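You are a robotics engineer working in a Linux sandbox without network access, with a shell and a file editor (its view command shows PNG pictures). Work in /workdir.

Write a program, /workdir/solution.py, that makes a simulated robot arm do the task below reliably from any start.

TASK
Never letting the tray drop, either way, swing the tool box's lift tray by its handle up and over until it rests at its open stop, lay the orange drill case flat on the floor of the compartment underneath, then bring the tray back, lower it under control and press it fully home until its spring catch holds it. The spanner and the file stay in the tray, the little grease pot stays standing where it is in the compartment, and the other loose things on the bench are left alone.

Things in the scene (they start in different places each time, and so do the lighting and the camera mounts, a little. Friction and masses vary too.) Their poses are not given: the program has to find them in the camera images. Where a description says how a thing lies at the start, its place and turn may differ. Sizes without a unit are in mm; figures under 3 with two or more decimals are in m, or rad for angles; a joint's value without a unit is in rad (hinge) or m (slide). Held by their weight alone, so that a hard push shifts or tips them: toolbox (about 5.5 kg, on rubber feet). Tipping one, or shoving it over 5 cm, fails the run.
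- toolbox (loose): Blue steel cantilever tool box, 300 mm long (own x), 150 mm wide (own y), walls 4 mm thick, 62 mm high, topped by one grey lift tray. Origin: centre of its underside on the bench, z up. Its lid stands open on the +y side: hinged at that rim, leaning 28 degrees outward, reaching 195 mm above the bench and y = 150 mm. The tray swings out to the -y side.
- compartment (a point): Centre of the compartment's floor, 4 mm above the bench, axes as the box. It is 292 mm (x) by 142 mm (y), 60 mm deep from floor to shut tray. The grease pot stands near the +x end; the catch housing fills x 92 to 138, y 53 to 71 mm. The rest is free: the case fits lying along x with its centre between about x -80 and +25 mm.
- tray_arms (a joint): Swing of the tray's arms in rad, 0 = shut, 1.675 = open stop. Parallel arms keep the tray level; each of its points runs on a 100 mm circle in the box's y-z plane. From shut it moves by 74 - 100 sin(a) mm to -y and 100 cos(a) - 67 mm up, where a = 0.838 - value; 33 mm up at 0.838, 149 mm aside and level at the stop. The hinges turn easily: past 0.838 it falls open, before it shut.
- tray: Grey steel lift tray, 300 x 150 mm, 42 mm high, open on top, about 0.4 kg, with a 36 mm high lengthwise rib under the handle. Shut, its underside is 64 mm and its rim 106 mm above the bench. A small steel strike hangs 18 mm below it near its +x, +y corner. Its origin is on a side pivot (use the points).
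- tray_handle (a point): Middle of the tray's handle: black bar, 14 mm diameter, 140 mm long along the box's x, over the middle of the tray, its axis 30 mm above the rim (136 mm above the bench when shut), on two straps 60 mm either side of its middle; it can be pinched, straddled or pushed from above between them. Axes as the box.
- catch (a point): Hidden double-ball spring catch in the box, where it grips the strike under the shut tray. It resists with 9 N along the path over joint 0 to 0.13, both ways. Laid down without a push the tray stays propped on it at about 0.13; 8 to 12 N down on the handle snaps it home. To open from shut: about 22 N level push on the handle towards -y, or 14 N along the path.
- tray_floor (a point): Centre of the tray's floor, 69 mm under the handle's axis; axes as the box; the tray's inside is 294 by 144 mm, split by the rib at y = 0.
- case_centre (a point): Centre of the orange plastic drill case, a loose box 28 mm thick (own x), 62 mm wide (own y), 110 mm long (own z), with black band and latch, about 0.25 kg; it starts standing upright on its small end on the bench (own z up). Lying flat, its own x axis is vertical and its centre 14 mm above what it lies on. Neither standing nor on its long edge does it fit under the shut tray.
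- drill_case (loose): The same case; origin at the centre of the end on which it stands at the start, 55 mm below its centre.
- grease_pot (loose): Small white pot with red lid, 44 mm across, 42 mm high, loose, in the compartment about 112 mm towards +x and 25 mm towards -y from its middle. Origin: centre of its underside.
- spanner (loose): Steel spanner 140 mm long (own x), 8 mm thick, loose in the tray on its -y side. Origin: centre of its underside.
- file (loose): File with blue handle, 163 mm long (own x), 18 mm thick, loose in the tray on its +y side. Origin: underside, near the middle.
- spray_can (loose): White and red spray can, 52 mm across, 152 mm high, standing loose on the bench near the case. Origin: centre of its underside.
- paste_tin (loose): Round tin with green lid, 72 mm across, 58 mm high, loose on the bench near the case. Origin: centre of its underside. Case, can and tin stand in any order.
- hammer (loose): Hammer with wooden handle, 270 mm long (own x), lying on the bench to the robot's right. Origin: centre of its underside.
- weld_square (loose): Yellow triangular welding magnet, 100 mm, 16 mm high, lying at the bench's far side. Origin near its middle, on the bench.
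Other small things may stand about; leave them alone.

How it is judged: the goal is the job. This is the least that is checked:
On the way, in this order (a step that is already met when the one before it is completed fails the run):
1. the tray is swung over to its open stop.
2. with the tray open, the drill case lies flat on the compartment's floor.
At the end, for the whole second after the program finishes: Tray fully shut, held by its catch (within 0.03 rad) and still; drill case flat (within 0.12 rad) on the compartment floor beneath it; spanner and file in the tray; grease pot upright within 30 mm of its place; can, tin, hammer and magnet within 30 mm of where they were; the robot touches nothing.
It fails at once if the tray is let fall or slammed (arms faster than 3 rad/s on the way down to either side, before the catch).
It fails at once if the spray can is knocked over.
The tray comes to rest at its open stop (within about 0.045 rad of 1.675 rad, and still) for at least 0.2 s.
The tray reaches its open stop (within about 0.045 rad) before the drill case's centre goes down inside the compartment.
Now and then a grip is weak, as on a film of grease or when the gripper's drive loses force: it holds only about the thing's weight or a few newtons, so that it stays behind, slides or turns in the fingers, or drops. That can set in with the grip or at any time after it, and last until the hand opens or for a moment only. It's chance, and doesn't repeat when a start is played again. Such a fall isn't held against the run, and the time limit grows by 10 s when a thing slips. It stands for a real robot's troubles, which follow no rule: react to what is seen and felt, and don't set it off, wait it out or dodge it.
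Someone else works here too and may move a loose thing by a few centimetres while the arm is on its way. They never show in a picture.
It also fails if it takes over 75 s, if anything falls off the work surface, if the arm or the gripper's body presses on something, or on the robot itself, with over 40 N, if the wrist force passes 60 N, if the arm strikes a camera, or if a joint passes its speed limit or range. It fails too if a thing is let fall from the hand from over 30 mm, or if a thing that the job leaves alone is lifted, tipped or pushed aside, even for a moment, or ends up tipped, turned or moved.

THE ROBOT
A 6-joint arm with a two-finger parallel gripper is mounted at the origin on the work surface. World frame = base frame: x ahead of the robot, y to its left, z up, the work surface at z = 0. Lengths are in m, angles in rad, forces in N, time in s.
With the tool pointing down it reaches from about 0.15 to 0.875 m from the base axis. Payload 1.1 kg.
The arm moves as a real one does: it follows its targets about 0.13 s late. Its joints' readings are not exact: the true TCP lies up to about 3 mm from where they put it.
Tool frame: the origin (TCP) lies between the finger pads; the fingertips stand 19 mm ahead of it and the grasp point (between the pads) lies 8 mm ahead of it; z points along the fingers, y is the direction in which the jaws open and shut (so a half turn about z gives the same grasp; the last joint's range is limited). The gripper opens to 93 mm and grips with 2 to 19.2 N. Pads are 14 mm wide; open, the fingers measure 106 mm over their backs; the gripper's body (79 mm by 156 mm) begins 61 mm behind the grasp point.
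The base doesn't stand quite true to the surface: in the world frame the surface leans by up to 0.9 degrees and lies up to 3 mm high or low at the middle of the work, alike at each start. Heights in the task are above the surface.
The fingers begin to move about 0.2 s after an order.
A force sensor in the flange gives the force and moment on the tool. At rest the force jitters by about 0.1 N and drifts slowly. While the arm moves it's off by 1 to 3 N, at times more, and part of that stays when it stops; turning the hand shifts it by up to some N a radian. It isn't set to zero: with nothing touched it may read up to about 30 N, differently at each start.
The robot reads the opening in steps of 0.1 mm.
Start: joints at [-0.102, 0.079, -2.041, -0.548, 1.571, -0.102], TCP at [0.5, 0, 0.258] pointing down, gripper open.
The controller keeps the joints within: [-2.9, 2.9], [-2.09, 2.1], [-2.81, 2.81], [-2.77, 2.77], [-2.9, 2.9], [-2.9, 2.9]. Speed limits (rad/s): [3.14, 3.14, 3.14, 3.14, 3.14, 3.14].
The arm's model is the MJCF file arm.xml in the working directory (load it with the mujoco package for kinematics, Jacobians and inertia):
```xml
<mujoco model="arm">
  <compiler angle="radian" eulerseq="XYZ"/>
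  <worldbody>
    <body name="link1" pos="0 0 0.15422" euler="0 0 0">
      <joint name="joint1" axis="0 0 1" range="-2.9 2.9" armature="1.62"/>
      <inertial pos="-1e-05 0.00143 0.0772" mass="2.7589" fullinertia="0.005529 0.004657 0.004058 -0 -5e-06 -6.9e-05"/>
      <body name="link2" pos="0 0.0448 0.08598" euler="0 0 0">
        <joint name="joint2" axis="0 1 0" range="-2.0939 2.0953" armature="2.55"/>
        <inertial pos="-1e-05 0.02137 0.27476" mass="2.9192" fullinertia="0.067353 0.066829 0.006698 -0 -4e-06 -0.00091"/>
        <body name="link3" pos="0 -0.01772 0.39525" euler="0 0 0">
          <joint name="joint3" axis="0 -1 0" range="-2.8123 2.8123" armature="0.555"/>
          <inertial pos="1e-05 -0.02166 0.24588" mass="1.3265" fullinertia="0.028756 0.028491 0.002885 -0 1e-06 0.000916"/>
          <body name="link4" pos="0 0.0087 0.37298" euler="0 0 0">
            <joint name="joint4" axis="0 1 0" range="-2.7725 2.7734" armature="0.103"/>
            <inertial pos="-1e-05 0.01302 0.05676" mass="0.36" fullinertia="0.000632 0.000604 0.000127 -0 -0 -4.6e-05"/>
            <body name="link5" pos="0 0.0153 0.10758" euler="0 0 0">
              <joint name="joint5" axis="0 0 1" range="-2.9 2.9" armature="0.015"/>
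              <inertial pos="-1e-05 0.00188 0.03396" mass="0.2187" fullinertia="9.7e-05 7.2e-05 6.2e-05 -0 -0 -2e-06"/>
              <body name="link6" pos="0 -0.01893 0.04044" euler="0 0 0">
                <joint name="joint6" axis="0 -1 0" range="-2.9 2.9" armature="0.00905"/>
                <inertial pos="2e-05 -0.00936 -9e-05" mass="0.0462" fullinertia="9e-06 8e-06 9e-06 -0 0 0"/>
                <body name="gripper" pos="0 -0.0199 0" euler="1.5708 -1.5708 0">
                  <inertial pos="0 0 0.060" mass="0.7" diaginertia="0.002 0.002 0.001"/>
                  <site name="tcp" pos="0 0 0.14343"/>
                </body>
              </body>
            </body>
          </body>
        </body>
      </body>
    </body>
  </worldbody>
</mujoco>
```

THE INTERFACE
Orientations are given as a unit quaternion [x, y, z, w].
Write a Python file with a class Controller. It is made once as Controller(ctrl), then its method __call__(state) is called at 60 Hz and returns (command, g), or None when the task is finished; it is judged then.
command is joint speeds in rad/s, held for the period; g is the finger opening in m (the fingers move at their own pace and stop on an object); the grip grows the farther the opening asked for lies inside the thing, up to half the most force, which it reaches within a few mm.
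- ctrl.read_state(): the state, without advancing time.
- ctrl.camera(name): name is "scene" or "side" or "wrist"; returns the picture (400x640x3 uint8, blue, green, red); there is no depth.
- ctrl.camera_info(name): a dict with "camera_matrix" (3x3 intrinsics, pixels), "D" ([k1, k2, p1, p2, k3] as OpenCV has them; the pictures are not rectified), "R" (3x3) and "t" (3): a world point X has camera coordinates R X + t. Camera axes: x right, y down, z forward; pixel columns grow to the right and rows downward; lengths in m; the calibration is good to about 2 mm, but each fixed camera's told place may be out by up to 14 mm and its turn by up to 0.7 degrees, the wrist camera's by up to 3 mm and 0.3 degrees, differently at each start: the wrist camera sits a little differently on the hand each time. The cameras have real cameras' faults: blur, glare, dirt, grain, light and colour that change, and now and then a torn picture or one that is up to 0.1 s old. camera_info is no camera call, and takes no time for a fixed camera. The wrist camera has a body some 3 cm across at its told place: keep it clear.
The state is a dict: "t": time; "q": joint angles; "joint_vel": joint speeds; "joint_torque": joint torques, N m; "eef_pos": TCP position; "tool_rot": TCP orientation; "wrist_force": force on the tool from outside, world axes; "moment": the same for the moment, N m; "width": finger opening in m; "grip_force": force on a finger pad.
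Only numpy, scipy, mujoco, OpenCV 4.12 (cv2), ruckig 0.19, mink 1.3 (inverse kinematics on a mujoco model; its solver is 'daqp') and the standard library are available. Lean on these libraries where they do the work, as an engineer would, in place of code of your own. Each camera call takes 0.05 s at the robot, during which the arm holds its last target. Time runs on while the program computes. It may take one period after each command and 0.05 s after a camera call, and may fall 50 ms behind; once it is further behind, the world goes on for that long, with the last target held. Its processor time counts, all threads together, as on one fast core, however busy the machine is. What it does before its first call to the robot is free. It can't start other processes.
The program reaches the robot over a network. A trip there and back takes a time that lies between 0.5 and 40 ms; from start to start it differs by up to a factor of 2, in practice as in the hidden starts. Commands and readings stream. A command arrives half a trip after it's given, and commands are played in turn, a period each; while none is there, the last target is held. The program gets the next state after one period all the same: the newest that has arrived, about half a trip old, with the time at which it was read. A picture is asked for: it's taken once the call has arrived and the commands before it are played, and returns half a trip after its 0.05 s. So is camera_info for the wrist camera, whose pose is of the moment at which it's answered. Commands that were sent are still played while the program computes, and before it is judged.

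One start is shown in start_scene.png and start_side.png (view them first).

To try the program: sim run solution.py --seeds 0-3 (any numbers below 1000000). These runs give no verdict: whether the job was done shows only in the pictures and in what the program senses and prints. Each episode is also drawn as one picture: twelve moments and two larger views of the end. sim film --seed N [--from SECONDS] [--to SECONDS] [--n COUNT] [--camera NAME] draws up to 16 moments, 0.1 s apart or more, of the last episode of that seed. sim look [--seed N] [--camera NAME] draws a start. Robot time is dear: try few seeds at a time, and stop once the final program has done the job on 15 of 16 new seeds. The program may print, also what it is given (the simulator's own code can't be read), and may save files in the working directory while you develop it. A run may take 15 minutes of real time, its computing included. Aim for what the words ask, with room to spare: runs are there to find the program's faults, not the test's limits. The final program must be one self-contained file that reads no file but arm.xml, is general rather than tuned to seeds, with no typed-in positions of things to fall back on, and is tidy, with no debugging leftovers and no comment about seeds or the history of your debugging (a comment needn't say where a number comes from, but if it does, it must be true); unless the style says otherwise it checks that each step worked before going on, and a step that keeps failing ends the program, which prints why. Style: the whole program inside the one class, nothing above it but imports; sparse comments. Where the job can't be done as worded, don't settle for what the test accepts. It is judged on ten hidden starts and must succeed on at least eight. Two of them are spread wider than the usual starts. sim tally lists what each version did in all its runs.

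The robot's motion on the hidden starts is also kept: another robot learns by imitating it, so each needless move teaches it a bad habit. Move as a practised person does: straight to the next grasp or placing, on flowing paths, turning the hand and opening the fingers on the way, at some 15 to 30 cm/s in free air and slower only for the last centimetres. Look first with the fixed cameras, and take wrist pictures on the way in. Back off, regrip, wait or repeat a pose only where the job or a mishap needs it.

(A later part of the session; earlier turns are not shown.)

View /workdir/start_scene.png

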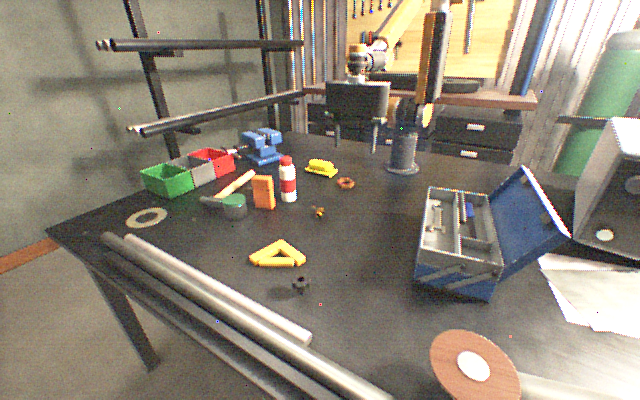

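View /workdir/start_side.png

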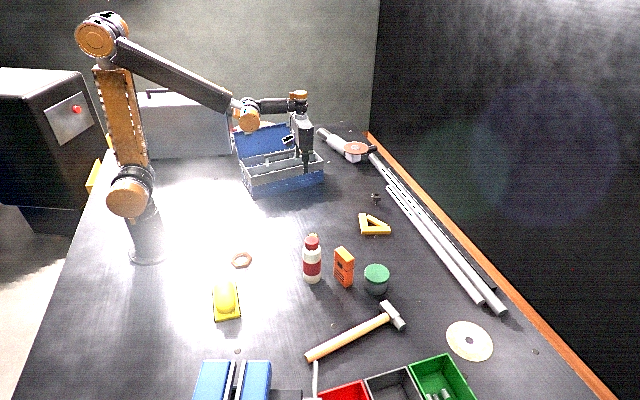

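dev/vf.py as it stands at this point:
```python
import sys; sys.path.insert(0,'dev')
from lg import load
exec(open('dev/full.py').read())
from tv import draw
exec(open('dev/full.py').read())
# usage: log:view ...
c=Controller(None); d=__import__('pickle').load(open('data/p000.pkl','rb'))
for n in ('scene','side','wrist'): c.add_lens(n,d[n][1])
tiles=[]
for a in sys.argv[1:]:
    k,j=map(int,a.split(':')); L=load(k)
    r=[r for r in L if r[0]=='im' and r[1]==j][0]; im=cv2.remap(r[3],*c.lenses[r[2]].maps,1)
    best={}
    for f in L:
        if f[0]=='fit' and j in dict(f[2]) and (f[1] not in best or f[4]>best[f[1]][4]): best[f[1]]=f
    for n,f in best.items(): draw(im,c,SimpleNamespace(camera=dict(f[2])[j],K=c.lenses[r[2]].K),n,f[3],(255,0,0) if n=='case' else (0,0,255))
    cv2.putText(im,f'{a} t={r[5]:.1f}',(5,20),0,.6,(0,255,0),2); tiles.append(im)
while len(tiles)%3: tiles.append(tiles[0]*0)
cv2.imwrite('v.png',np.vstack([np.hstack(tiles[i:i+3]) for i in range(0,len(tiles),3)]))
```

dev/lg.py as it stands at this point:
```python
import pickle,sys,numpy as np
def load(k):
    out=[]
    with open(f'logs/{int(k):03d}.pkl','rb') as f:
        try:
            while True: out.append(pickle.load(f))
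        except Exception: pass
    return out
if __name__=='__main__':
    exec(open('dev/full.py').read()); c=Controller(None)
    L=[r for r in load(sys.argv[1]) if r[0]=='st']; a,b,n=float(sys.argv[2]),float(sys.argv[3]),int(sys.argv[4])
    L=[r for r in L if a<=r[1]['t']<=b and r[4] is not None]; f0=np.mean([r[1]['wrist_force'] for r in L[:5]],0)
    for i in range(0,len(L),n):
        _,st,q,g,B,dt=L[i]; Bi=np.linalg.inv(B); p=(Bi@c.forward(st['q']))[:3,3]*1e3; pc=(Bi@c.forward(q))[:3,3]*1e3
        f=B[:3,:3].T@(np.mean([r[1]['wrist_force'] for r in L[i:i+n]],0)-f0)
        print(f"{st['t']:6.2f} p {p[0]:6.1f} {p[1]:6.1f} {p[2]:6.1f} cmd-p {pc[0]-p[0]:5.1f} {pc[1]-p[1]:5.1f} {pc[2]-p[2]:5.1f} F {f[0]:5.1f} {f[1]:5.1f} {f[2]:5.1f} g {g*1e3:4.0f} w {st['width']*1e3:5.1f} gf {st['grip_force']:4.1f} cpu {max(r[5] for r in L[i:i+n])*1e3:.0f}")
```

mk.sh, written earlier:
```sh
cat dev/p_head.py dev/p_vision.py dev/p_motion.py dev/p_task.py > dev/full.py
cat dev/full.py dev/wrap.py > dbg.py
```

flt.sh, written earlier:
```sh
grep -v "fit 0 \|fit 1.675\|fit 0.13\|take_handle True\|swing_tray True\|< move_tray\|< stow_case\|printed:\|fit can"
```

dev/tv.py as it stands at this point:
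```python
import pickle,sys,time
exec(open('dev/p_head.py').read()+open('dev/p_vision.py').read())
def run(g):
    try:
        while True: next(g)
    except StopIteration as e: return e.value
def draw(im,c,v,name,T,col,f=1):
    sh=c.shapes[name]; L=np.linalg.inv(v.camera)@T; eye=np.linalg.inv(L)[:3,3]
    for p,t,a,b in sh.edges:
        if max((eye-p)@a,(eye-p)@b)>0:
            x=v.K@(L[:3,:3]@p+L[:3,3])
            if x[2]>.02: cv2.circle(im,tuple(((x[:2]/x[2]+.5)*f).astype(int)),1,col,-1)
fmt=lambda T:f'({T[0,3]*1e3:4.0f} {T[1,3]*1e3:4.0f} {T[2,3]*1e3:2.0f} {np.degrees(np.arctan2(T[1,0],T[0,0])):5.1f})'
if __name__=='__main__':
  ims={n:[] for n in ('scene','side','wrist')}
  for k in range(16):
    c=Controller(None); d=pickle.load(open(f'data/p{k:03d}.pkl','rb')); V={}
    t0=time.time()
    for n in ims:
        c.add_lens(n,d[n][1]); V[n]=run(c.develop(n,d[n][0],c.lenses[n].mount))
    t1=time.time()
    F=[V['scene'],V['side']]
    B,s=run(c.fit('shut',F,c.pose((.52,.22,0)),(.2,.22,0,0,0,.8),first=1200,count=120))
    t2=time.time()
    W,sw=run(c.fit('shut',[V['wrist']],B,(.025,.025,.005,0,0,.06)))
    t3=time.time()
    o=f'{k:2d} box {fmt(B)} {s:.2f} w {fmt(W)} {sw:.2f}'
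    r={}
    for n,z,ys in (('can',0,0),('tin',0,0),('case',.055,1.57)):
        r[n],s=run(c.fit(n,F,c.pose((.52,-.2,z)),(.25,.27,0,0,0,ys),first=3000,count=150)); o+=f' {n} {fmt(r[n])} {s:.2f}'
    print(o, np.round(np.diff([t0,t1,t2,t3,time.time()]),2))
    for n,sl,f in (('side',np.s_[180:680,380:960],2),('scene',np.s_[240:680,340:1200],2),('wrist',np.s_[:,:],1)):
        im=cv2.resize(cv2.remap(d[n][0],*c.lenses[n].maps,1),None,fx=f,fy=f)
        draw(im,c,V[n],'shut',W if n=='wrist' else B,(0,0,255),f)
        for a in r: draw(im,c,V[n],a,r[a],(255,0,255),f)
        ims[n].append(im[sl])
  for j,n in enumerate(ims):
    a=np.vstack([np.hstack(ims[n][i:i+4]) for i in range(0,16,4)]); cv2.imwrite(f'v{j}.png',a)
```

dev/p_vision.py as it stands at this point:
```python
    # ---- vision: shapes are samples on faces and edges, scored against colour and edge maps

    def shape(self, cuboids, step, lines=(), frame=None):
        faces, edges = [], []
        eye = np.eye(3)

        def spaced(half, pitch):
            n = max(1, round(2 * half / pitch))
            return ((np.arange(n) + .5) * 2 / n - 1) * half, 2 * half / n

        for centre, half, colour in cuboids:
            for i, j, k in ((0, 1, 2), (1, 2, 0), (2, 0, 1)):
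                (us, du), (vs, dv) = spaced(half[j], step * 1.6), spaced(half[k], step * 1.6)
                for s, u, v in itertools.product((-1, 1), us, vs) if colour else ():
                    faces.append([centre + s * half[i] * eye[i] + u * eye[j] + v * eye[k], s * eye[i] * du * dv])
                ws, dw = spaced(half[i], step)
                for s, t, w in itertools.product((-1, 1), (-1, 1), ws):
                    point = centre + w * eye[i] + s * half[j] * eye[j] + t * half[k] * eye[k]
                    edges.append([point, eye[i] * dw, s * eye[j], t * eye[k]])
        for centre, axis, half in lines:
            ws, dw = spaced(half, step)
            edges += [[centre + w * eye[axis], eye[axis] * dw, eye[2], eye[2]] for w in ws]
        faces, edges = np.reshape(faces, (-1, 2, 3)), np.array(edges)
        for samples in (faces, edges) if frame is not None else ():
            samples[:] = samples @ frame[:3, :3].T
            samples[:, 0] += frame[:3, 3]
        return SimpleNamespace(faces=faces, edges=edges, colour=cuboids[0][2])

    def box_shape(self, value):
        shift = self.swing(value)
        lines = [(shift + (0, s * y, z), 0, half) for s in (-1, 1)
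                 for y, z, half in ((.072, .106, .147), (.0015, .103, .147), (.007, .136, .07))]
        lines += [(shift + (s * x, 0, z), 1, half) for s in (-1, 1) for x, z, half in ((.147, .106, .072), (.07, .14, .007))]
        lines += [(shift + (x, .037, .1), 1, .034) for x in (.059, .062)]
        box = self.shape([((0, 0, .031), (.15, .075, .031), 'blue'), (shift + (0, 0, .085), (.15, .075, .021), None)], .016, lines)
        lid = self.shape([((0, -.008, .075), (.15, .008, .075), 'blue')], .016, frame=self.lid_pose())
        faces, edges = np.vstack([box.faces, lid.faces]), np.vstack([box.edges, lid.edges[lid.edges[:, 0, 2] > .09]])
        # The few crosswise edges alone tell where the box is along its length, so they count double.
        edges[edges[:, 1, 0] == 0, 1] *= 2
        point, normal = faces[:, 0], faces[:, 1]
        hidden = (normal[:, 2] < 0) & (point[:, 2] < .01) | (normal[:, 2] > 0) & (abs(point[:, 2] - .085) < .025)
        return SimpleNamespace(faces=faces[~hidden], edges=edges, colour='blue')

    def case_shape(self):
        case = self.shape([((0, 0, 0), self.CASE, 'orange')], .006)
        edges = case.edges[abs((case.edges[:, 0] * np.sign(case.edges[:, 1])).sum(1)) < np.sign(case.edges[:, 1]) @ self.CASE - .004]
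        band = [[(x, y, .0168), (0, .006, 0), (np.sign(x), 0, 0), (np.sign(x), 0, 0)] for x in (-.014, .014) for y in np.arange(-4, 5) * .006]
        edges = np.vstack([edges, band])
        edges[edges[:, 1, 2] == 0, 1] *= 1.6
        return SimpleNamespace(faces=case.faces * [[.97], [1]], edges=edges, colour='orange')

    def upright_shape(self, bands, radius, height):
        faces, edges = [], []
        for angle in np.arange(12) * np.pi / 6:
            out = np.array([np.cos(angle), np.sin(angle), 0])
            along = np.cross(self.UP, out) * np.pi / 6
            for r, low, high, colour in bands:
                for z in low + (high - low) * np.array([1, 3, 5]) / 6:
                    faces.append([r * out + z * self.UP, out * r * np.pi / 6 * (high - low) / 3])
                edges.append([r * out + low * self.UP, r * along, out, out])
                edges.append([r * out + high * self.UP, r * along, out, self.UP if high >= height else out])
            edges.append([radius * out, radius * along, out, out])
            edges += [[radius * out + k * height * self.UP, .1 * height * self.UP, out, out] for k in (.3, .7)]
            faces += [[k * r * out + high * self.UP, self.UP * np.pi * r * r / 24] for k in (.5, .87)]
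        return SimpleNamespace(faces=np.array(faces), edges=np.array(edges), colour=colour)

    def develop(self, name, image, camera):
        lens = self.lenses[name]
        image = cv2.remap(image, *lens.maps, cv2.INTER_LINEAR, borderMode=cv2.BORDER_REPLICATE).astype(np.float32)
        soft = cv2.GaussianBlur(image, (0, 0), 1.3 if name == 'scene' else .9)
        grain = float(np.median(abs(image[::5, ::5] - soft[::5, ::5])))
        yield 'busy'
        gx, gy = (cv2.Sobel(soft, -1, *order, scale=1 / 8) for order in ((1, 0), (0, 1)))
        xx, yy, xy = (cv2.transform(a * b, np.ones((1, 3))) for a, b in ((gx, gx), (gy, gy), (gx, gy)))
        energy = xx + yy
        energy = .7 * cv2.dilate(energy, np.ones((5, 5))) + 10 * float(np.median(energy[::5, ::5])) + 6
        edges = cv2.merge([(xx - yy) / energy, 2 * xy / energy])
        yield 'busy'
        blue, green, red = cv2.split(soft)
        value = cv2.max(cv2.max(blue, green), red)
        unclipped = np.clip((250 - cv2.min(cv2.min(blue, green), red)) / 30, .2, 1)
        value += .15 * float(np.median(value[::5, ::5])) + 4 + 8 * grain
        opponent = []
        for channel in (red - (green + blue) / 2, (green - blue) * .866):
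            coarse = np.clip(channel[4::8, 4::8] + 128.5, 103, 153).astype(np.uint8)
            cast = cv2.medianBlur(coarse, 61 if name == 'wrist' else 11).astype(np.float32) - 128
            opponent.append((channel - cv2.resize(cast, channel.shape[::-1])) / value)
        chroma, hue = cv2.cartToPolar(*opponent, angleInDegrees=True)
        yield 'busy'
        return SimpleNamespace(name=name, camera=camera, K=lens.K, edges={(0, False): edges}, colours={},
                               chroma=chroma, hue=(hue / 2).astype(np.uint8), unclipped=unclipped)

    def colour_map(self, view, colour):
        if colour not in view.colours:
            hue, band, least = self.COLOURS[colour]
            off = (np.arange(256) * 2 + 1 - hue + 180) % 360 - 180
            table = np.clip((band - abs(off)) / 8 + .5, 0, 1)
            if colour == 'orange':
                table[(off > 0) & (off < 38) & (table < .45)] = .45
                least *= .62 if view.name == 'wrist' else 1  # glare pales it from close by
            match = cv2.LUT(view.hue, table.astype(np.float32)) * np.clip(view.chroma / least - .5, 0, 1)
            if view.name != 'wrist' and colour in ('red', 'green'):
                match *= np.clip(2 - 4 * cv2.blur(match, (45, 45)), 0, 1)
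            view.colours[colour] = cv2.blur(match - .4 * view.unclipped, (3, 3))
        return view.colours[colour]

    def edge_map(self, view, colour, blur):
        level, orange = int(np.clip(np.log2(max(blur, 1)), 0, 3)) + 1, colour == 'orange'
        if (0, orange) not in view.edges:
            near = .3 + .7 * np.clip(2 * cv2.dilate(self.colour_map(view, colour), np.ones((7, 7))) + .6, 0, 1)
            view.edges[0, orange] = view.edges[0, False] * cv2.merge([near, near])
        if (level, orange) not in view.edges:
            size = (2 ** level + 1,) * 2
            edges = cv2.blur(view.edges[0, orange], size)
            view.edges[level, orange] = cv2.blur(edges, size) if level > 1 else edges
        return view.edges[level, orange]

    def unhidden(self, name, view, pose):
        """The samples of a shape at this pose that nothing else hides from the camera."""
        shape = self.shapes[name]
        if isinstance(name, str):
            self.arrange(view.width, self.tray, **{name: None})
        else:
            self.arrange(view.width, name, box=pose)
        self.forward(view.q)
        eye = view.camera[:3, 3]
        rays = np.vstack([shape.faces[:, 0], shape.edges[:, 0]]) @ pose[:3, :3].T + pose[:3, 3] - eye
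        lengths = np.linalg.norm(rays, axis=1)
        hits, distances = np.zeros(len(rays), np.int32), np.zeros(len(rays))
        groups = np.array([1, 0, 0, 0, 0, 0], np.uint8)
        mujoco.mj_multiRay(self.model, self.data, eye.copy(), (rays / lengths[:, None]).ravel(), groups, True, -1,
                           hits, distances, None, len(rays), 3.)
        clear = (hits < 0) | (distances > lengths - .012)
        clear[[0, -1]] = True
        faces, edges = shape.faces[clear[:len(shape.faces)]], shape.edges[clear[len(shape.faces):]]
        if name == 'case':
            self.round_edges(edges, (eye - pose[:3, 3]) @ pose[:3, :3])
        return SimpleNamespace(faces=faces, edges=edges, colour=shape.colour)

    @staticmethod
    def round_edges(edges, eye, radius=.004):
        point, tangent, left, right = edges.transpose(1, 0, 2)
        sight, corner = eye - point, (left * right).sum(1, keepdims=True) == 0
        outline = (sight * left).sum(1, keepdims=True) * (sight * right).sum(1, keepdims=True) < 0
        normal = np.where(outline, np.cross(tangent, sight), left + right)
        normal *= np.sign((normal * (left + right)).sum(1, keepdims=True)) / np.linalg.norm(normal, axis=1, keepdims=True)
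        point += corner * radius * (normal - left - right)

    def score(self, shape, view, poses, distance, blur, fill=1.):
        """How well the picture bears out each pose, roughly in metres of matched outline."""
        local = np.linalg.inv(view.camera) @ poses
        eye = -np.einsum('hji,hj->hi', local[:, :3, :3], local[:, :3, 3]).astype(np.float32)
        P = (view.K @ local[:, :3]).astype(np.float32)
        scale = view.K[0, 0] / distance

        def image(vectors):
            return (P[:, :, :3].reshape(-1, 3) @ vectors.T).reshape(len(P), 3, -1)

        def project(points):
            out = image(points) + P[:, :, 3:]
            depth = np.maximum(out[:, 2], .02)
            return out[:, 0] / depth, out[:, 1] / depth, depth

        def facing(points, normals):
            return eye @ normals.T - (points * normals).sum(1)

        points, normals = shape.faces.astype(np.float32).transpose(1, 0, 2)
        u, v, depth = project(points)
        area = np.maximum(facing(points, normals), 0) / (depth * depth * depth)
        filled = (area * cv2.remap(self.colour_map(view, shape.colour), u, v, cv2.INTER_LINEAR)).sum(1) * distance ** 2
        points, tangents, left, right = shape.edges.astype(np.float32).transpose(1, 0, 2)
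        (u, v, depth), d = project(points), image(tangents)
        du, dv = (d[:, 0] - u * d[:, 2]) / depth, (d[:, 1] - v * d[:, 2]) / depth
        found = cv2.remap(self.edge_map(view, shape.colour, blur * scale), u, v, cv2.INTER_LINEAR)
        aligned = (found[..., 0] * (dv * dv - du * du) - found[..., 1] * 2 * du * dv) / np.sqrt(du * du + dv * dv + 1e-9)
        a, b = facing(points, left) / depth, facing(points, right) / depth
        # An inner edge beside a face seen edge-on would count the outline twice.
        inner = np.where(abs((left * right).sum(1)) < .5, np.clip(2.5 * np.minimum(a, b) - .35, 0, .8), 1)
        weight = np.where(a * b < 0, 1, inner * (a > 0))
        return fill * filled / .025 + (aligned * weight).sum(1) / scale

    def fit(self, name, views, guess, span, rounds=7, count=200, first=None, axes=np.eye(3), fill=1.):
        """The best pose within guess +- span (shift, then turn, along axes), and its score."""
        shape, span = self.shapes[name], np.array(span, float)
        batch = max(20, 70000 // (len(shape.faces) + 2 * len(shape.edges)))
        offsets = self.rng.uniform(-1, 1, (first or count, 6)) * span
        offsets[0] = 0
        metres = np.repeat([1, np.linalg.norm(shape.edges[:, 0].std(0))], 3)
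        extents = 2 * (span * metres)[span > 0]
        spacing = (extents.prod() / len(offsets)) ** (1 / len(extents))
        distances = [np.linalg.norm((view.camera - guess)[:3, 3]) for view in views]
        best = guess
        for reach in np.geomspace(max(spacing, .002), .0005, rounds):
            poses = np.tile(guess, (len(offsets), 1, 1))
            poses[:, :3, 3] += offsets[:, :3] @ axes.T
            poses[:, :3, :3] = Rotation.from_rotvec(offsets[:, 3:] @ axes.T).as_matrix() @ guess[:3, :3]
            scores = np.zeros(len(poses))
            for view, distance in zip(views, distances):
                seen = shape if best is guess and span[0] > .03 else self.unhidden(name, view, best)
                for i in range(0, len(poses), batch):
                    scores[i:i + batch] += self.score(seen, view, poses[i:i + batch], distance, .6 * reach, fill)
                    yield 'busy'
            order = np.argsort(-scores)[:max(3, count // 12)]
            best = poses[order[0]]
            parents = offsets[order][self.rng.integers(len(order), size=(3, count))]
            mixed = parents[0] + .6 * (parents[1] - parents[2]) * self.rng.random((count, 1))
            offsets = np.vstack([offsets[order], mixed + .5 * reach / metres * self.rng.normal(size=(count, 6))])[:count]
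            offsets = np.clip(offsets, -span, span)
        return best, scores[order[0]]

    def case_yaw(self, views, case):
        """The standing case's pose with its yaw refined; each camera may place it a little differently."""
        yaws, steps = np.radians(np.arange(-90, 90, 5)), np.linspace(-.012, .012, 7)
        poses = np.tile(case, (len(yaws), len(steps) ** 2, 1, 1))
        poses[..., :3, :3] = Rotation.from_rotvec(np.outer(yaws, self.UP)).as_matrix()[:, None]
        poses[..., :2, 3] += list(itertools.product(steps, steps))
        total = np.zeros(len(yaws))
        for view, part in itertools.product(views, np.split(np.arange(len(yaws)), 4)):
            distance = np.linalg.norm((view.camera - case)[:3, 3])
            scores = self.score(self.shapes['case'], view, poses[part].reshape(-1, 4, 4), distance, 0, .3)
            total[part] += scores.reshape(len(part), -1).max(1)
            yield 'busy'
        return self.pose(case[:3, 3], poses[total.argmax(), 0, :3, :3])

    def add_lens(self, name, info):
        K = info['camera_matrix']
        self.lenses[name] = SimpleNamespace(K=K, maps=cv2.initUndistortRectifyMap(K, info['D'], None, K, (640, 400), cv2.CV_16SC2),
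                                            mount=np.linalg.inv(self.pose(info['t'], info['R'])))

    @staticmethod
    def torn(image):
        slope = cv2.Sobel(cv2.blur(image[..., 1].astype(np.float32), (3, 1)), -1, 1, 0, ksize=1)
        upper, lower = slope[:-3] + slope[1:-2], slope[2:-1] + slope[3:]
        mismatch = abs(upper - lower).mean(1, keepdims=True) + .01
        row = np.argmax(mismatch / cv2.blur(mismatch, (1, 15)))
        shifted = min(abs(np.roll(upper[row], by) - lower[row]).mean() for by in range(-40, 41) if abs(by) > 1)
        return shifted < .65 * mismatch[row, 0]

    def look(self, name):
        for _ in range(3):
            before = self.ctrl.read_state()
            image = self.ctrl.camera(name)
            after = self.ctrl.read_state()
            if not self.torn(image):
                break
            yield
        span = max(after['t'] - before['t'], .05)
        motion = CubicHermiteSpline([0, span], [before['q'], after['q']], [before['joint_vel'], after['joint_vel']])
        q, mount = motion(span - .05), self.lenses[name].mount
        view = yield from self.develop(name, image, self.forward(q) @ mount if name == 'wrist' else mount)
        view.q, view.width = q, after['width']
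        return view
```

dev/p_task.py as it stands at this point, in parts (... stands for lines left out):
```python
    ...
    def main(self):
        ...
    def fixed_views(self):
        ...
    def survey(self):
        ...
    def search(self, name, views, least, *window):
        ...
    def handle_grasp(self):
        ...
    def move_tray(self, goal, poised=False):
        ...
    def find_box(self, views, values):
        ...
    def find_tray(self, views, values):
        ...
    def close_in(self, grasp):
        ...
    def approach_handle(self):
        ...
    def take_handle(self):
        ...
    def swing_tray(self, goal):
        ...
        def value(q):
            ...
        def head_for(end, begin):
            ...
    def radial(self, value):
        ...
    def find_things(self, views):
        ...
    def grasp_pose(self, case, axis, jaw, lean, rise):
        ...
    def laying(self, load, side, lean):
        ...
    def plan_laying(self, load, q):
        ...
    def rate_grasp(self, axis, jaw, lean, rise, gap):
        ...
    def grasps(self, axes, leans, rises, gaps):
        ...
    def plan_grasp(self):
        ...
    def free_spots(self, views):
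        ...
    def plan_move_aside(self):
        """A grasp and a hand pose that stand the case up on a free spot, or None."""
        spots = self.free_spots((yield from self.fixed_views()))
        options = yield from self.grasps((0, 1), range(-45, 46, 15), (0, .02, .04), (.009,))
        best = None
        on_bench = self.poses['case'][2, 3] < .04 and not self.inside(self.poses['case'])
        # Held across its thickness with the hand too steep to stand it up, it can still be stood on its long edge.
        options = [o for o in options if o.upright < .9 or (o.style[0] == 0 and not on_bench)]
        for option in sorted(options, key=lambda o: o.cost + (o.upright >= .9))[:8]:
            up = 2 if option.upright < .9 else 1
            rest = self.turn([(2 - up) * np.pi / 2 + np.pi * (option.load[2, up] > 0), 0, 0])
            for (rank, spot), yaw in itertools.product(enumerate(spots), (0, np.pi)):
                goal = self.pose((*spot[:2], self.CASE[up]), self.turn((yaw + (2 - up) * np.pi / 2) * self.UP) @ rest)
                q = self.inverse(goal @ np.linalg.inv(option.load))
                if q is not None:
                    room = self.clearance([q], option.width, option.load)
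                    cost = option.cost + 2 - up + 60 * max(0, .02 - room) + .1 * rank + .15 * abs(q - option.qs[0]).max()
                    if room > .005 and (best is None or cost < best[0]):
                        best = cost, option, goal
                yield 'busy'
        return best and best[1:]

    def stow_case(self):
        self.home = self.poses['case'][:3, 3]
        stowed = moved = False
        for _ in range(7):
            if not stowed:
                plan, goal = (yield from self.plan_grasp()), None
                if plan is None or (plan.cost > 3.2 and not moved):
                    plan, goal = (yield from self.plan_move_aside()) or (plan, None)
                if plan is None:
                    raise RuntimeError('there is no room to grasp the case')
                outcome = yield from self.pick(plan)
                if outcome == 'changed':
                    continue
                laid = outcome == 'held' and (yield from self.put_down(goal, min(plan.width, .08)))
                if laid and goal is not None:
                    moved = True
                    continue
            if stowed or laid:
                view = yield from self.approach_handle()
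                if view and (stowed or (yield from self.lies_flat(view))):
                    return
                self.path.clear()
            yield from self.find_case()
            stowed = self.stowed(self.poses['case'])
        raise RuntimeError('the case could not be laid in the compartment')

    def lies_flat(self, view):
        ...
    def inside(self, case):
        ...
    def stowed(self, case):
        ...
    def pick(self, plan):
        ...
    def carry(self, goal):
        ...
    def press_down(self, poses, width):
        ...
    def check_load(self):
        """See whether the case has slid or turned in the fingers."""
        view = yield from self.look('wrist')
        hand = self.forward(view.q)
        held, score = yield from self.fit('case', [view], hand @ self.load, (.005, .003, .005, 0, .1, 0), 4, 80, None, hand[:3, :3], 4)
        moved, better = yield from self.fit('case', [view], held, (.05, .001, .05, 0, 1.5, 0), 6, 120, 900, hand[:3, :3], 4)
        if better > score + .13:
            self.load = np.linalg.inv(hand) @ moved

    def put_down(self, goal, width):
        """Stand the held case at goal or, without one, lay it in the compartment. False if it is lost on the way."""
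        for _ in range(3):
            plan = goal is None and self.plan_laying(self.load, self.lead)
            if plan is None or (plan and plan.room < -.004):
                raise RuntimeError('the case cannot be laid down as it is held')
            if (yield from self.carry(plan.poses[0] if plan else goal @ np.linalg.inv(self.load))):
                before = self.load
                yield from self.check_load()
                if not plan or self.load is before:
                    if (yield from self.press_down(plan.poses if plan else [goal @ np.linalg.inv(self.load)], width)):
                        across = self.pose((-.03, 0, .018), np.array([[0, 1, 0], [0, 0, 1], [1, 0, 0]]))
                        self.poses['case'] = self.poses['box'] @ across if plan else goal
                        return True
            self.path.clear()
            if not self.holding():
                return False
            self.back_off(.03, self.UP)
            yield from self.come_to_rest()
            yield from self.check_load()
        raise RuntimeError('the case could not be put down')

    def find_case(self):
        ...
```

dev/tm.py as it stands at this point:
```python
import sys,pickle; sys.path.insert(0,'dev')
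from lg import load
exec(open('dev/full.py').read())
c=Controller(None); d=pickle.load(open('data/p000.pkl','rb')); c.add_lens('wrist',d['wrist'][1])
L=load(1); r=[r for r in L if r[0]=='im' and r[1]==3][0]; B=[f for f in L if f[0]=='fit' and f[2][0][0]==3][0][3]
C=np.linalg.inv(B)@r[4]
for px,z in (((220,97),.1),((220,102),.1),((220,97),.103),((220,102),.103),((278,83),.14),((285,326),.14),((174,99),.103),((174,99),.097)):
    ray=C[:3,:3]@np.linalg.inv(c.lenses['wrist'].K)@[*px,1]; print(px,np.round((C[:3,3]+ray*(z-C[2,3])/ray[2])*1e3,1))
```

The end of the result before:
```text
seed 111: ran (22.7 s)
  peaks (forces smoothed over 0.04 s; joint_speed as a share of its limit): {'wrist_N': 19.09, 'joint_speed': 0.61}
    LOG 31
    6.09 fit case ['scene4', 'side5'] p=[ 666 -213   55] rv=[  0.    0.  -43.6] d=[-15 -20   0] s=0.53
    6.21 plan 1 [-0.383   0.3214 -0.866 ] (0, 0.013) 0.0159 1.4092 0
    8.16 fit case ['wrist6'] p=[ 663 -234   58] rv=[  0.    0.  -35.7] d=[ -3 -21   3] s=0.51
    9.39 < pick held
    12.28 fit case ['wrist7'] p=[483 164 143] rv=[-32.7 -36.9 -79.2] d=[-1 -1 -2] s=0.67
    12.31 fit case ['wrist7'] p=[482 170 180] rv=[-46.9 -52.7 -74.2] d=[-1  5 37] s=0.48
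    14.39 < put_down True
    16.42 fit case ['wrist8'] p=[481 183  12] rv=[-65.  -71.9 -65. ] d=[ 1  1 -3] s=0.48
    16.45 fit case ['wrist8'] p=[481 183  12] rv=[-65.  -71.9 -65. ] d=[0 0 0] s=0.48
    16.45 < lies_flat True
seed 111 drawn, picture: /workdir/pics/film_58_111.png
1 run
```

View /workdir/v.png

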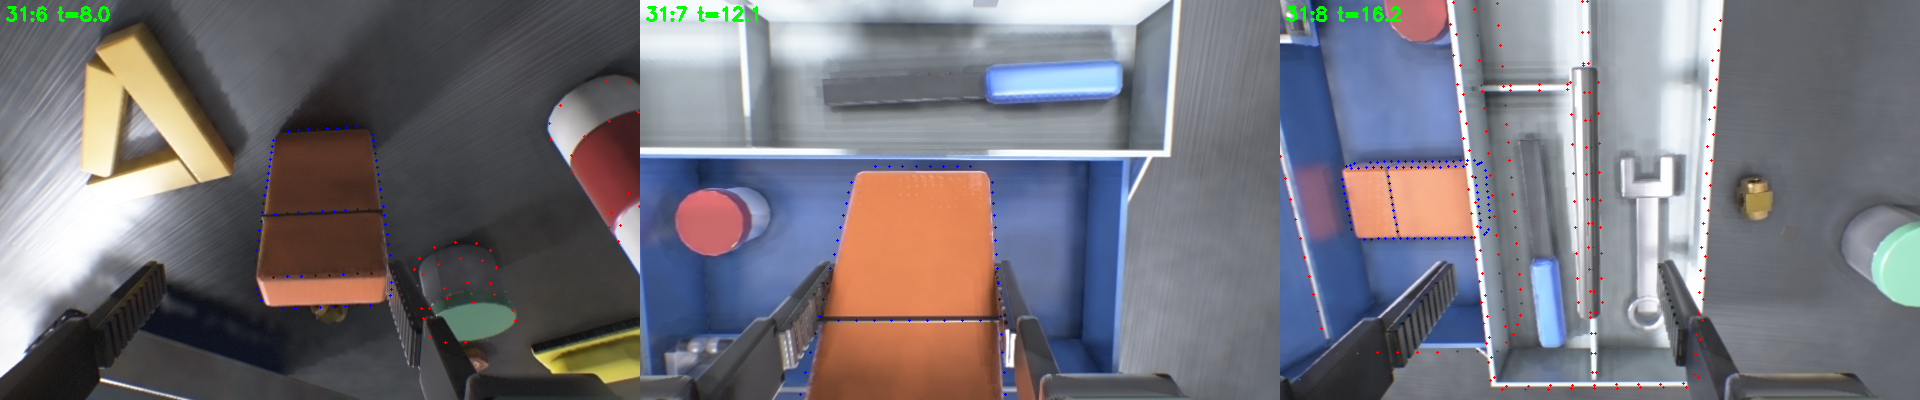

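```bash
cd /workdir && cat > dev/force_up.py <<'E'

_grasps = Controller.grasps
def grasps(s, *a):
    options = yield from _grasps(s, *a)
    return [o for o in options if o.load[0, 2] * o.load[2, 2] < 0] or options
Controller.grasps = grasps
E
cat dbg.py dev/force_up.py > dbg_f.py; sim run dbg_f.py --seeds 111 > out.txt; sh dev/flt.sh < out.txt; k=$(grep -o "LOG [0-9]*" out.txt | cut -d' ' -f2); OPENBLAS_NUM_THREADS=1 python dev/vf.py $k:6 $k:7 $k:8
```

View /workdir/v.png

```text
seed 111: ran (22.53 s)
  peaks (forces smoothed over 0.04 s; joint_speed as a share of its limit): {'wrist_N': 18.97, 'joint_speed': 0.59}
    LOG 32
    6.11 fit case ['scene4', 'side5'] p=[ 669 -216   55] rv=[  0.    0.  -38.6] d=[ 8 -2  0] s=0.51
    6.21 plan 1 [ 0.383  -0.3214 -0.866 ] (0, 0.013) 0.025 1.3763 0
    7.84 fit case ['wrist6'] p=[ 665 -232   50] rv=[  0.    0.  -36.3] d=[ -4 -16  -5] s=0.36
    9.12 < pick held
    12.01 fit case ['wrist7'] p=[486 202 148] rv=[ 32.4  35.5 -79.5] d=[2 4 4] s=0.72
    12.06 fit case ['wrist7'] p=[487 186 147] rv=[ 20.2  21.9 -82.4] d=[  1 -15  -1] s=0.82
    14.32 < put_down True
    16.20 fit case ['wrist8'] p=[484 173  13] rv=[-65.6 -71.5 -65.6] d=[  1 -10  -3] s=0.42
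    16.23 fit case ['wrist8'] p=[475 183  -8] rv=[-61.4 -72.1 -72.2] d=[ -9  10 -20] s=0.44
    16.23 < lies_flat True
seed 111 drawn, picture: /workdir/pics/film_59_111.png
1 run
```

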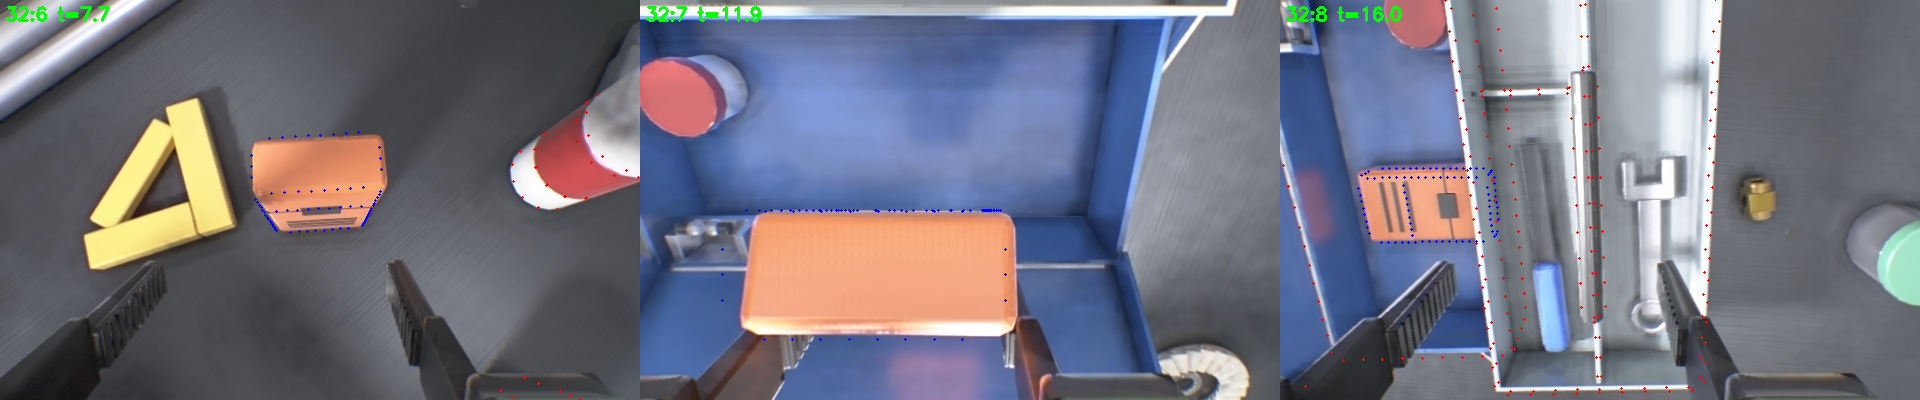

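```bash
cd /workdir && python - <<'E'
def sub(path, a, b):
    s = open(path).read()
    assert s.count(a) == 1, (path, a, s.count(a))
    open(path, 'w').write(s.replace(a, b))
T, V = 'dev/p_task.py', 'dev/p_vision.py'
sub(V, '''    def case_yaw(self, views, case):''', '''    def silhouette(self, view, case):
        local = np.linalg.inv(view.camera) @ case
        corners = (self.CASE * list(itertools.product((-1, 1), repeat=3)) @ local[:3, :3].T + local[:3, 3]) @ view.K.T
        outline = cv2.convexHull((corners[:, :2] / corners[:, 2:].clip(.01)).astype(np.int32))
        return cv2.fillConvexPoly(np.zeros(view.hue.shape, np.uint8), outline, 1) > 0

    def case_yaw(self, views, case):''')
sub(T, '''        if better > score + .13:
''', '''        # Seen end-on, the case has much the same outline in quite different poses; the colour has to agree too.
        old, new, orange = self.silhouette(view, held), self.silhouette(view, moved), self.colour_map(view, 'orange')
        if better > score + .1 and orange[new].sum() - orange[old].sum() > .07 * old.sum():
''')
sub(T, '''            up = 2 if option.upright < .9 else 1
            rest = self.turn([(2 - up) * np.pi / 2 + np.pi * (option.load[2, up] > 0), 0, 0])
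            for (rank, spot), yaw in itertools.product(enumerate(spots), (0, np.pi)):
                goal = self.pose((*spot[:2], self.CASE[up]), self.turn((yaw + (2 - up) * np.pi / 2) * self.UP) @ rest)
                q = self.inverse(goal @ np.linalg.inv(option.load))
                if q is not None:
                    room = self.clearance([q], option.width, option.load)
                    cost = option.cost + 2 - up + 60 * max(0, .02 - room) + .1 * rank + .15 * abs(q - option.qs[0]).max()
                    if room > .005 and (best is None or cost < best[0]):
                        best = cost, option, goal
                yield 'busy'
        return best and best[1:]
''', '''            up = 2 if option.upright < .9 else 1
            for cost, goal in (yield from self.places(spots, up, option.load, option.width, option.qs[0])):
                cost += option.cost + 2 - up
                if best is None or cost < best[0]:
                    best = cost, option, goal
        return best and best[1:]

    def places(self, spots, up, load, width, start):
        """Costs and poses for setting the held case on the bench with its own axis up vertical."""
        flip = np.pi * (load[2, up] > 0)
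        rest = self.turn([(0, flip - np.pi / 2, 0), (flip + np.pi / 2, 0, 0), (flip, 0, 0)][up])
        found = []
        for (rank, spot), yaw in itertools.product(enumerate(spots), (0, np.pi)):
            goal = self.pose((*spot[:2], self.CASE[up]), self.turn((yaw + (up == 1) * np.pi / 2) * self.UP) @ rest)
            q = self.inverse(goal @ np.linalg.inv(load))
            room = -1 if q is None else self.clearance([q], width, load)
            if room > .005:
                found.append((60 * max(0, .02 - room) + .1 * rank + .15 * abs(q - start).max(), goal))
            yield 'busy'
        return found

    def place_to_regrasp(self, width):
        spots = self.free_spots((yield from self.fixed_views()))
        for up in sorted((0, 2), key=lambda axis: -abs(self.load[2, axis])):
            places = yield from self.places(spots, up, self.load, width, self.lead)
            if places:
                return min(places, key=lambda place: place[0])[1]
        raise RuntimeError('the case cannot be put down as it is held')
''')
sub(T, '''                raise RuntimeError('the case cannot be laid down as it is held')
''', '''                plan, goal = None, (yield from self.place_to_regrasp(width))
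''')
sub(T, "if laid and goal is not None:", "if laid and not self.inside(self.poses['case']):")
sub(T, '''"""Stand the held case at goal or, without one, lay it in the compartment. False if it is lost on the way."""''',
       '''"""Set the held case at goal or, without one, lay it in the compartment. False if it is lost on the way."""''')
E
sh dev/mk.sh
cat > dev/t11.py <<'E'
import sys; sys.path.insert(0,'dev')
from lg import load
exec(open('dev/full.py').read())
import pickle
def run(g):
    try:
        while True: next(g)
    except StopIteration as e: return e.value
c=Controller(None); d=pickle.load(open('data/p000.pkl','rb'))
for n in ('scene','side','wrist'): c.add_lens(n,d[n][1])
rng=np.random.default_rng(0)
for k in range(5,33):
    L=load(k); ims={r[1]:r for r in L if r[0]=='im'}; vs={r[1]:r for r in L if r[0]=='view'}
    for f in L:
        if f[0]=='fit' and f[1]=='case' and len(f[2])==1 and f[2][0][0] in vs and f[6][0]==.005:
            j,cam=f[2][0]
            v=run(c.develop('wrist',ims[j][3],cam)); v.q,v.width=vs[j][2:4]; c.poses=dict(vs[j][4]); c.tray=vs[j][5]
            H=c.forward(v.q); R=H[:3,:3]; ld=np.linalg.inv(H)@f[5]; out=[]
            def test(G):
                T,s=run(c.fit('case',[v],G,f[6],4,80,None,R,4)); M,b=run(c.fit('case',[v],T,(.05,.001,.05,0,1.5,0),6,120,900,R,4))
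                o,n,m=c.silhouette(v,T),c.silhouette(v,M),c.colour_map(v,'orange')
                return b-s,(m[n].sum()-m[o].sum())/o.sum(),np.linalg.norm((M-f[5])[:3,3])*1e3,np.degrees(np.arccos(min(1,abs(M[:3,2]@f[5][:3,2]))))
            r=np.array([test(f[5]@c.pose(rng.normal(size=3)*(.003,0,.003))) for _ in range(6)])
            s=f'{k}:{j} {"end " if ld[0,2]*ld[2,2]<0 else "face"} false max {r[:,0].max():5.2f} {r[:,1].max():5.2f} fire {((r[:,0]>.1)&(r[:,1]>.07)).sum()} |'
            for P in (c.pose((0,0,.025)),c.pose((0,0,-.025)),c.pose(R=c.turn([0,.5,0])),c.pose(R=c.turn([0,-.5,0]))):
                g=test(f[5]@P); s+=f' {"*" if g[0]>.1 and g[1]>.07 else " "}{g[0]:5.2f} {g[1]:5.2f} e{g[2]:2.0f}/{g[3]:2.0f} |'
            print(s)
E
OPENBLAS_NUM_THREADS=1 python dev/t11.py
```

```text
6:10 face false max -0.09 -0.00 fire 0 |   0.08  0.03 e22/ 0 |  -0.16 -0.02 e30/ 0 |  -0.03 -0.04 e27/ 9 |  -0.14 -0.08 e43/ 8 |
7:7 end  false max  0.04  0.01 fire 0 |   0.18  0.05 e25/14 |   0.37 -0.07 e23/ 9 |   0.29  0.07 e53/74 | * 0.42  0.20 e25/14 |
8:7 end  false max  0.05  0.01 fire 0 |   0.08  0.06 e 4/ 1 |   0.26  0.02 e13/ 8 | * 0.30  0.12 e12/13 |   0.19  0.07 e49/68 |
9:7 end  false max  0.12  0.01 fire 0 |   0.14  0.06 e16/ 8 |   0.23  0.05 e 6/ 0 | * 0.31  0.22 e 4/ 0 | * 0.28  0.11 e 1/ 1 |
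10:7 end  false max  0.00  0.01 fire 0 |   0.07  0.08 e12/ 5 |   0.30  0.06 e16/ 1 |   0.26  0.02 e54/71 | * 0.27  0.22 e 8/ 1 |
11:7 face false max -0.01  0.01 fire 0 |   0.14  0.06 e13/ 4 |   0.07  0.12 e17/ 7 |   0.05 -0.11 e53/ 2 |   0.09 -0.01 e15/14 |
12:7 face false max -0.06 -0.01 fire 0 |   0.12  0.07 e21/ 7 |   0.08  0.01 e38/13 |   0.00  0.01 e14/19 |   0.09 -0.11 e52/ 2 |
13:7 end  false max  0.01  0.00 fire 0 |   0.06  0.13 e 9/13 | * 0.34  0.11 e 9/13 | * 0.24  0.15 e15/11 | * 0.31  0.22 e 8/10 |
14:7 end  false max  0.03  0.01 fire 0 | * 0.13  0.13 e 1/ 1 |   0.17  0.03 e 3/ 1 | * 0.27  0.17 e 1/ 1 | * 0.18  0.12 e 3/ 1 |
15:7 end  false max  0.08 -0.01 fire 0 |   0.02  0.10 e 6/ 2 |   0.19  0.04 e 5/ 3 | * 0.21  0.13 e 8/ 3 | * 0.26  0.17 e 9/ 3 |
16:7 end  false max  0.04  0.01 fire 0 |   0.07  0.13 e 3/ 0 |   0.31  0.04 e11/ 7 | * 0.23  0.14 e15/ 4 | * 0.24  0.22 e 3/ 1 |
17:7 face false max  0.25 -0.00 fire 0 |   0.88 -0.53 e70/88 | * 0.12  0.07 e 3/ 1 |   0.06 -0.10 e47/ 7 |   0.02 -0.05 e37/11 |
18:7 end  false max  0.06  0.04 fire 0 |   0.09  0.11 e22/28 |   0.27  0.06 e10/ 8 | * 0.22  0.16 e 1/ 1 | * 0.29  0.20 e13/13 |
19:11 face false max -0.03 -0.01 fire 0 |   0.11 -0.07 e44/ 1 |   0.26 -0.01 e42/ 3 |   0.07 -0.10 e40/ 3 |  -0.01  0.01 e16/ 7 |
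20:11 end  false max  0.28  0.01 fire 0 |   0.31 -0.24 e77/ 7 | * 0.41  0.19 e18/13 | * 0.41  0.16 e20/ 4 | * 0.23  0.13 e21/ 4 |
22:13 face false max  0.03 -0.03 fire 0 |   0.16 -0.05 e50/16 |  -0.01  0.02 e13/ 5 |  -0.03 -0.00 e28/76 |   0.14 -0.04 e53/39 |
22:15 face false max  0.36  0.00 fire 0 |   0.08 -0.01 e42/19 |  -0.15 -0.10 e26/79 |   0.14 -0.02 e47/13 |   0.02 -0.06 e48/10 |
23:7 end  false max  0.07 -0.02 fire 0 | * 0.13  0.16 e23/28 |   0.32  0.04 e15/ 8 | * 0.22  0.15 e10/11 | * 0.19  0.19 e 7/ 7 |
24:11 face false max -0.00  0.01 fire 0 | * 0.19  0.08 e20/ 6 |   0.04  0.05 e10/15 |   0.15  0.05 e12/ 1 |   0.01  0.02 e19/ 7 |
25:8 end  false max  0.06  0.01 fire 0 | * 0.10  0.16 e 3/ 1 |   0.17  0.02 e 9/ 2 | * 0.22  0.15 e 3/ 2 | * 0.41  0.21 e 2/ 2 |
26:7 face false max -0.08 -0.07 fire 0 |   0.09  0.02 e40/ 3 |   0.03  0.03 e30/13 |  -0.02 -0.08 e38/19 |  -0.04 -0.03 e36/10 |
27:7 face false max  0.25 -0.03 fire 0 |  -0.02 -0.03 e46/ 7 |  -0.03 -0.08 e33/50 |   0.22  0.04 e 2/ 1 |   0.04 -0.00 e16/11 |
28:7 end  false max  0.15  0.04 fire 0 |   0.10  0.07 e16/ 7 |   0.41  0.07 e14/ 8 | * 0.24  0.17 e12/ 4 | * 0.30  0.17 e11/ 4 |
29:7 face false max  0.00 -0.00 fire 0 |   0.07 -0.09 e45/ 4 |   0.03  0.15 e 1/ 2 |  -0.03 -0.13 e49/ 1 |   0.13  0.02 e 4/ 1 |
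30:7 face false max -0.10 -0.08 fire 0 |   0.08  0.02 e30/27 |   0.01 -0.03 e34/15 |  -0.16 -0.14 e46/17 |  -0.08 -0.12 e32/45 |
31:7 face false max -0.17  0.00 fire 0 |   0.17  0.05 e21/39 |  -0.27 -0.10 e39/ 9 |   0.17  0.06 e16/49 |   0.01 -0.03 e15/48 |
32:7 end  false max  0.11  0.05 fire 0 |   0.22 -0.33 e61/ 5 | * 0.38  0.25 e10/13 | * 0.43  0.20 e12/ 1 | * 0.25  0.20 e 8/ 6 |
```

```bash
cd /workdir && python - <<'E'
import re
def sub(path, a, b):
    s = open(path).read()
    assert s.count(a) == 1, (path, a, s.count(a))
    open(path, 'w').write(s.replace(a, b))
T, V = 'dev/p_task.py', 'dev/p_vision.py'
s=open(V).read()
i,j=s.index('    def silhouette('),s.index('    def case_yaw(')
s=s[:i]+s[j:]
open(V,'w').write(s)
sub(V, '''    def fit(self, name, views, guess, span, rounds=7, count=200, first=None, axes=np.eye(3), fill=1.):''',
'''    def cover(self, view, poses):
        """The orange, less the rest, within the case's silhouette at each pose, as a share of all the orange."""
        signs = np.array(list(itertools.product((-1, 1), repeat=3)))
        a, b = np.nonzero(np.triu(signs @ signs.T == 1))
        P = view.K @ (np.linalg.inv(view.camera) @ poses)[:, :3]
        corners = (P[..., :3] @ (signs * self.CASE).T + P[..., 3:]).astype(np.float32)
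        u, v = (corners[:, i] / corners[:, 2].clip(.01) for i in (0, 1))
        rows = np.arange(2, 400, 5)
        along = (rows[:, None, None].astype(np.float32) - v[:, a]) / (v[:, b] - v[:, a] + 1e-6)
        columns, crossing = u[:, a] + along * (u[:, b] - u[:, a]), abs(along - .5) <= .5
        left = np.where(crossing, columns, 639).min(2).clip(0, 639).astype(int)
        right = np.where(crossing, columns, 0).max(2).clip(left, 639).astype(int)
        orange = self.colour_map(view, 'orange')[rows]
        sums = orange.cumsum(1)
        return (np.take_along_axis(sums, right, 1) - np.take_along_axis(sums, left, 1)).sum(0) / (orange.clip(0).sum() + 500)

    def fit(self, name, views, guess, span, rounds=7, count=200, first=None, axes=np.eye(3), by_cover=False):''')
sub(V, '''                    scores[i:i + batch] += self.score(seen, view, poses[i:i + batch], distance, .6 * reach, fill)
''', '''                    some = poses[i:i + batch]
                    scores[i:i + batch] += self.cover(view, some) if by_cover else self.score(seen, view, some, distance, .6 * reach)
''')
s=open(T).read()
i,j=s.index("        held, score = yield from self.fit('case', [view], hand @ self.load"),s.index("            self.load = np.linalg.inv(hand) @ moved")
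s=s[:i]+'''        held, axes = hand @ self.load, hand[:3, :3]
        _, score = yield from self.fit('case', [view], held, (.005, .003, .005, 0, .1, 0), 3, 60, None, axes, True)
        moved, better = yield from self.fit('case', [view], held, (.045, .003, .045, 0, 1.2, 0), 8, 100, 1000, axes, True)
        if better > score + .07:
'''+s[j:]
open(T,'w').write(s)
E
sh dev/mk.sh
python - <<'E'
s=open('/workdir/dev/t11.py').read()
i,j=s.index("                T,s=run(c.fit('case',[v],G"),s.index("            r=np.array")
s=s[:i]+'''                t=time.process_time()
                T,s=run(c.fit('case',[v],G,f[6],3,60,None,R,True)); M,b=run(c.fit('case',[v],G,(.045,.003,.045,0,1.2,0),8,100,1000,R,True)); TT.append(time.process_time()-t)
                return s,b-s,np.linalg.norm((M-f[5])[:3,3])*1e3,np.degrees(np.arccos(min(1,abs(M[:3,2]@f[5][:3,2]))))
'''+s[j:]
s=s.replace("rng=np","TT=[];rng=np").replace("(r[:,0]>.1)&(r[:,1]>.07)","r[:,1]>.07").replace("g[0]>.1 and ","")+"print(np.mean(TT))\n"
open('/workdir/dev/t11.py','w').write(s)
E
OPENBLAS_NUM_THREADS=1 python dev/t11.py
```

```text
6:10 face false max  0.76  0.02 fire 0 | * 0.68  0.07 e 5/ 2 |   0.70  0.06 e 6/ 1 |   0.72  0.03 e18/20 |   0.72  0.04 e 6/ 4 |
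7:7 end  false max  0.66  0.01 fire 0 | * 0.35  0.32 e 2/ 0 | * 0.47  0.20 e 2/ 0 | * 0.45  0.22 e 3/ 1 | * 0.45  0.22 e 2/ 0 |
8:7 end  false max  0.66  0.01 fire 0 | * 0.53  0.12 e19/30 | * 0.54  0.11 e18/30 | * 0.41  0.25 e 2/ 2 | * 0.51  0.16 e 2/ 2 |
9:7 end  false max  0.75  0.04 fire 0 | * 0.54  0.21 e 3/ 1 | * 0.63  0.13 e 5/ 1 | * 0.54  0.21 e 3/ 2 | * 0.51  0.25 e 4/ 1 |
10:7 end  false max  0.77  0.02 fire 0 | * 0.58  0.19 e 6/ 1 | * 0.61  0.15 e20/32 | * 0.50  0.27 e 6/ 1 | * 0.59  0.19 e 5/ 1 |
11:7 face false max  0.79  0.02 fire 0 | * 0.68  0.11 e10/ 2 | * 0.70  0.09 e 8/ 1 |   0.75  0.04 e10/ 2 |   0.76  0.03 e 9/ 0 |
12:7 face false max  0.79  0.02 fire 0 | * 0.66  0.13 e11/ 3 | * 0.70  0.10 e10/ 1 |   0.75  0.05 e10/ 3 |   0.75  0.05 e10/ 3 |
13:7 end  false max  0.75  0.01 fire 0 | * 0.55  0.21 e 2/ 2 | * 0.59  0.15 e 1/ 3 | * 0.42  0.33 e 1/ 2 | * 0.47  0.28 e 2/ 3 |
14:7 end  false max  0.76  0.02 fire 0 | * 0.51  0.26 e 5/ 1 | * 0.64  0.12 e 5/ 1 | * 0.53  0.24 e 4/ 1 | * 0.51  0.25 e 4/ 2 |
15:7 end  false max  0.70  0.02 fire 0 | * 0.45  0.26 e 2/ 2 | * 0.53  0.17 e 2/ 2 | * 0.33  0.38 e 2/ 1 | * 0.41  0.29 e 2/ 2 |
16:7 end  false max  0.77  0.01 fire 0 | * 0.54  0.23 e 2/ 0 | * 0.62  0.15 e 2/ 0 | * 0.48  0.29 e 2/ 1 | * 0.54  0.23 e 2/ 1 |
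17:7 face false max  0.71  0.02 fire 0 | * 0.61  0.11 e18/32 | * 0.62  0.10 e19/33 |   0.68  0.04 e20/33 |   0.69  0.03 e18/32 |
18:7 end  false max  0.77  0.04 fire 0 | * 0.49  0.28 e 6/ 8 | * 0.62  0.14 e 3/ 4 | * 0.41  0.34 e21/28 | * 0.43  0.34 e 7/ 7 |
19:11 face false max  0.80  0.00 fire 0 | * 0.64  0.16 e 2/ 2 | * 0.57  0.23 e 2/ 1 |   0.74  0.05 e 2/ 1 |   0.75  0.05 e 2/ 1 |
20:11 end  false max  0.77  0.02 fire 0 | * 0.64  0.14 e 6/ 1 | * 0.53  0.24 e 6/ 1 | * 0.42  0.35 e 6/ 5 | * 0.53  0.24 e 5/ 3 |
22:13 face false max  0.69  0.04 fire 0 | * 0.61  0.08 e 9/ 3 |   0.64  0.05 e 8/ 5 |   0.29  0.04 e14/44 |   0.45  0.05 e23/43 |
22:15 face false max  0.81  0.01 fire 0 | * 0.73  0.07 e 6/ 3 |   0.75  0.06 e 3/ 3 |   0.76  0.04 e 4/ 2 |   0.78  0.03 e 4/ 2 |
23:7 end  false max  0.71  0.00 fire 0 | * 0.42  0.30 e 4/ 9 | * 0.55  0.17 e 4/ 9 | * 0.32  0.40 e 3/ 7 | * 0.45  0.27 e 1/ 5 |
24:11 face false max  0.70  0.05 fire 0 | * 0.52  0.19 e12/ 0 | * 0.59  0.11 e12/ 0 | * 0.60  0.10 e13/ 0 |   0.65  0.06 e11/ 0 |
25:8 end  false max  0.72  0.00 fire 0 | * 0.50  0.22 e 3/ 3 | * 0.59  0.13 e 3/ 2 | * 0.48  0.24 e 3/ 2 | * 0.36  0.36 e 3/ 0 |
26:7 face false max  0.73  0.00 fire 0 | * 0.61  0.12 e 5/ 1 | * 0.63  0.10 e 5/ 1 |   0.70  0.04 e17/30 |   0.70  0.03 e 5/ 2 |
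27:7 face false max  0.84  0.00 fire 0 | * 0.76  0.08 e 7/ 1 |   0.78  0.06 e 7/ 1 |   0.78  0.05 e 7/ 2 |   0.80  0.04 e 6/ 1 |
28:7 end  false max  0.70  0.04 fire 0 | * 0.48  0.22 e 2/ 3 | * 0.54  0.16 e 3/ 3 | * 0.36  0.34 e 2/ 2 | * 0.43  0.27 e 2/ 3 |
29:7 face false max  0.76  0.00 fire 0 | * 0.65  0.11 e 3/ 0 | * 0.64  0.12 e 3/ 0 |   0.72  0.04 e 3/ 0 |   0.71  0.05 e 2/ 0 |
30:7 face false max  0.80  0.00 fire 0 | * 0.68  0.12 e 4/ 0 | * 0.70  0.10 e 4/ 2 |   0.77  0.03 e 4/ 2 |   0.77  0.03 e 5/ 4 |
31:7 face false max  0.86  0.01 fire 0 | * 0.77  0.09 e10/ 6 |   0.83  0.03 e 9/ 6 | * 0.74  0.12 e11/ 6 |   0.83  0.03 e 9/ 6 |
32:7 end  false max  0.73  0.05 fire 0 | * 0.62  0.11 e 7/ 1 | * 0.52  0.21 e 6/ 3 | * 0.37  0.37 e 6/ 3 | * 0.54  0.19 e 7/ 0 |
0.03452442618518521
```

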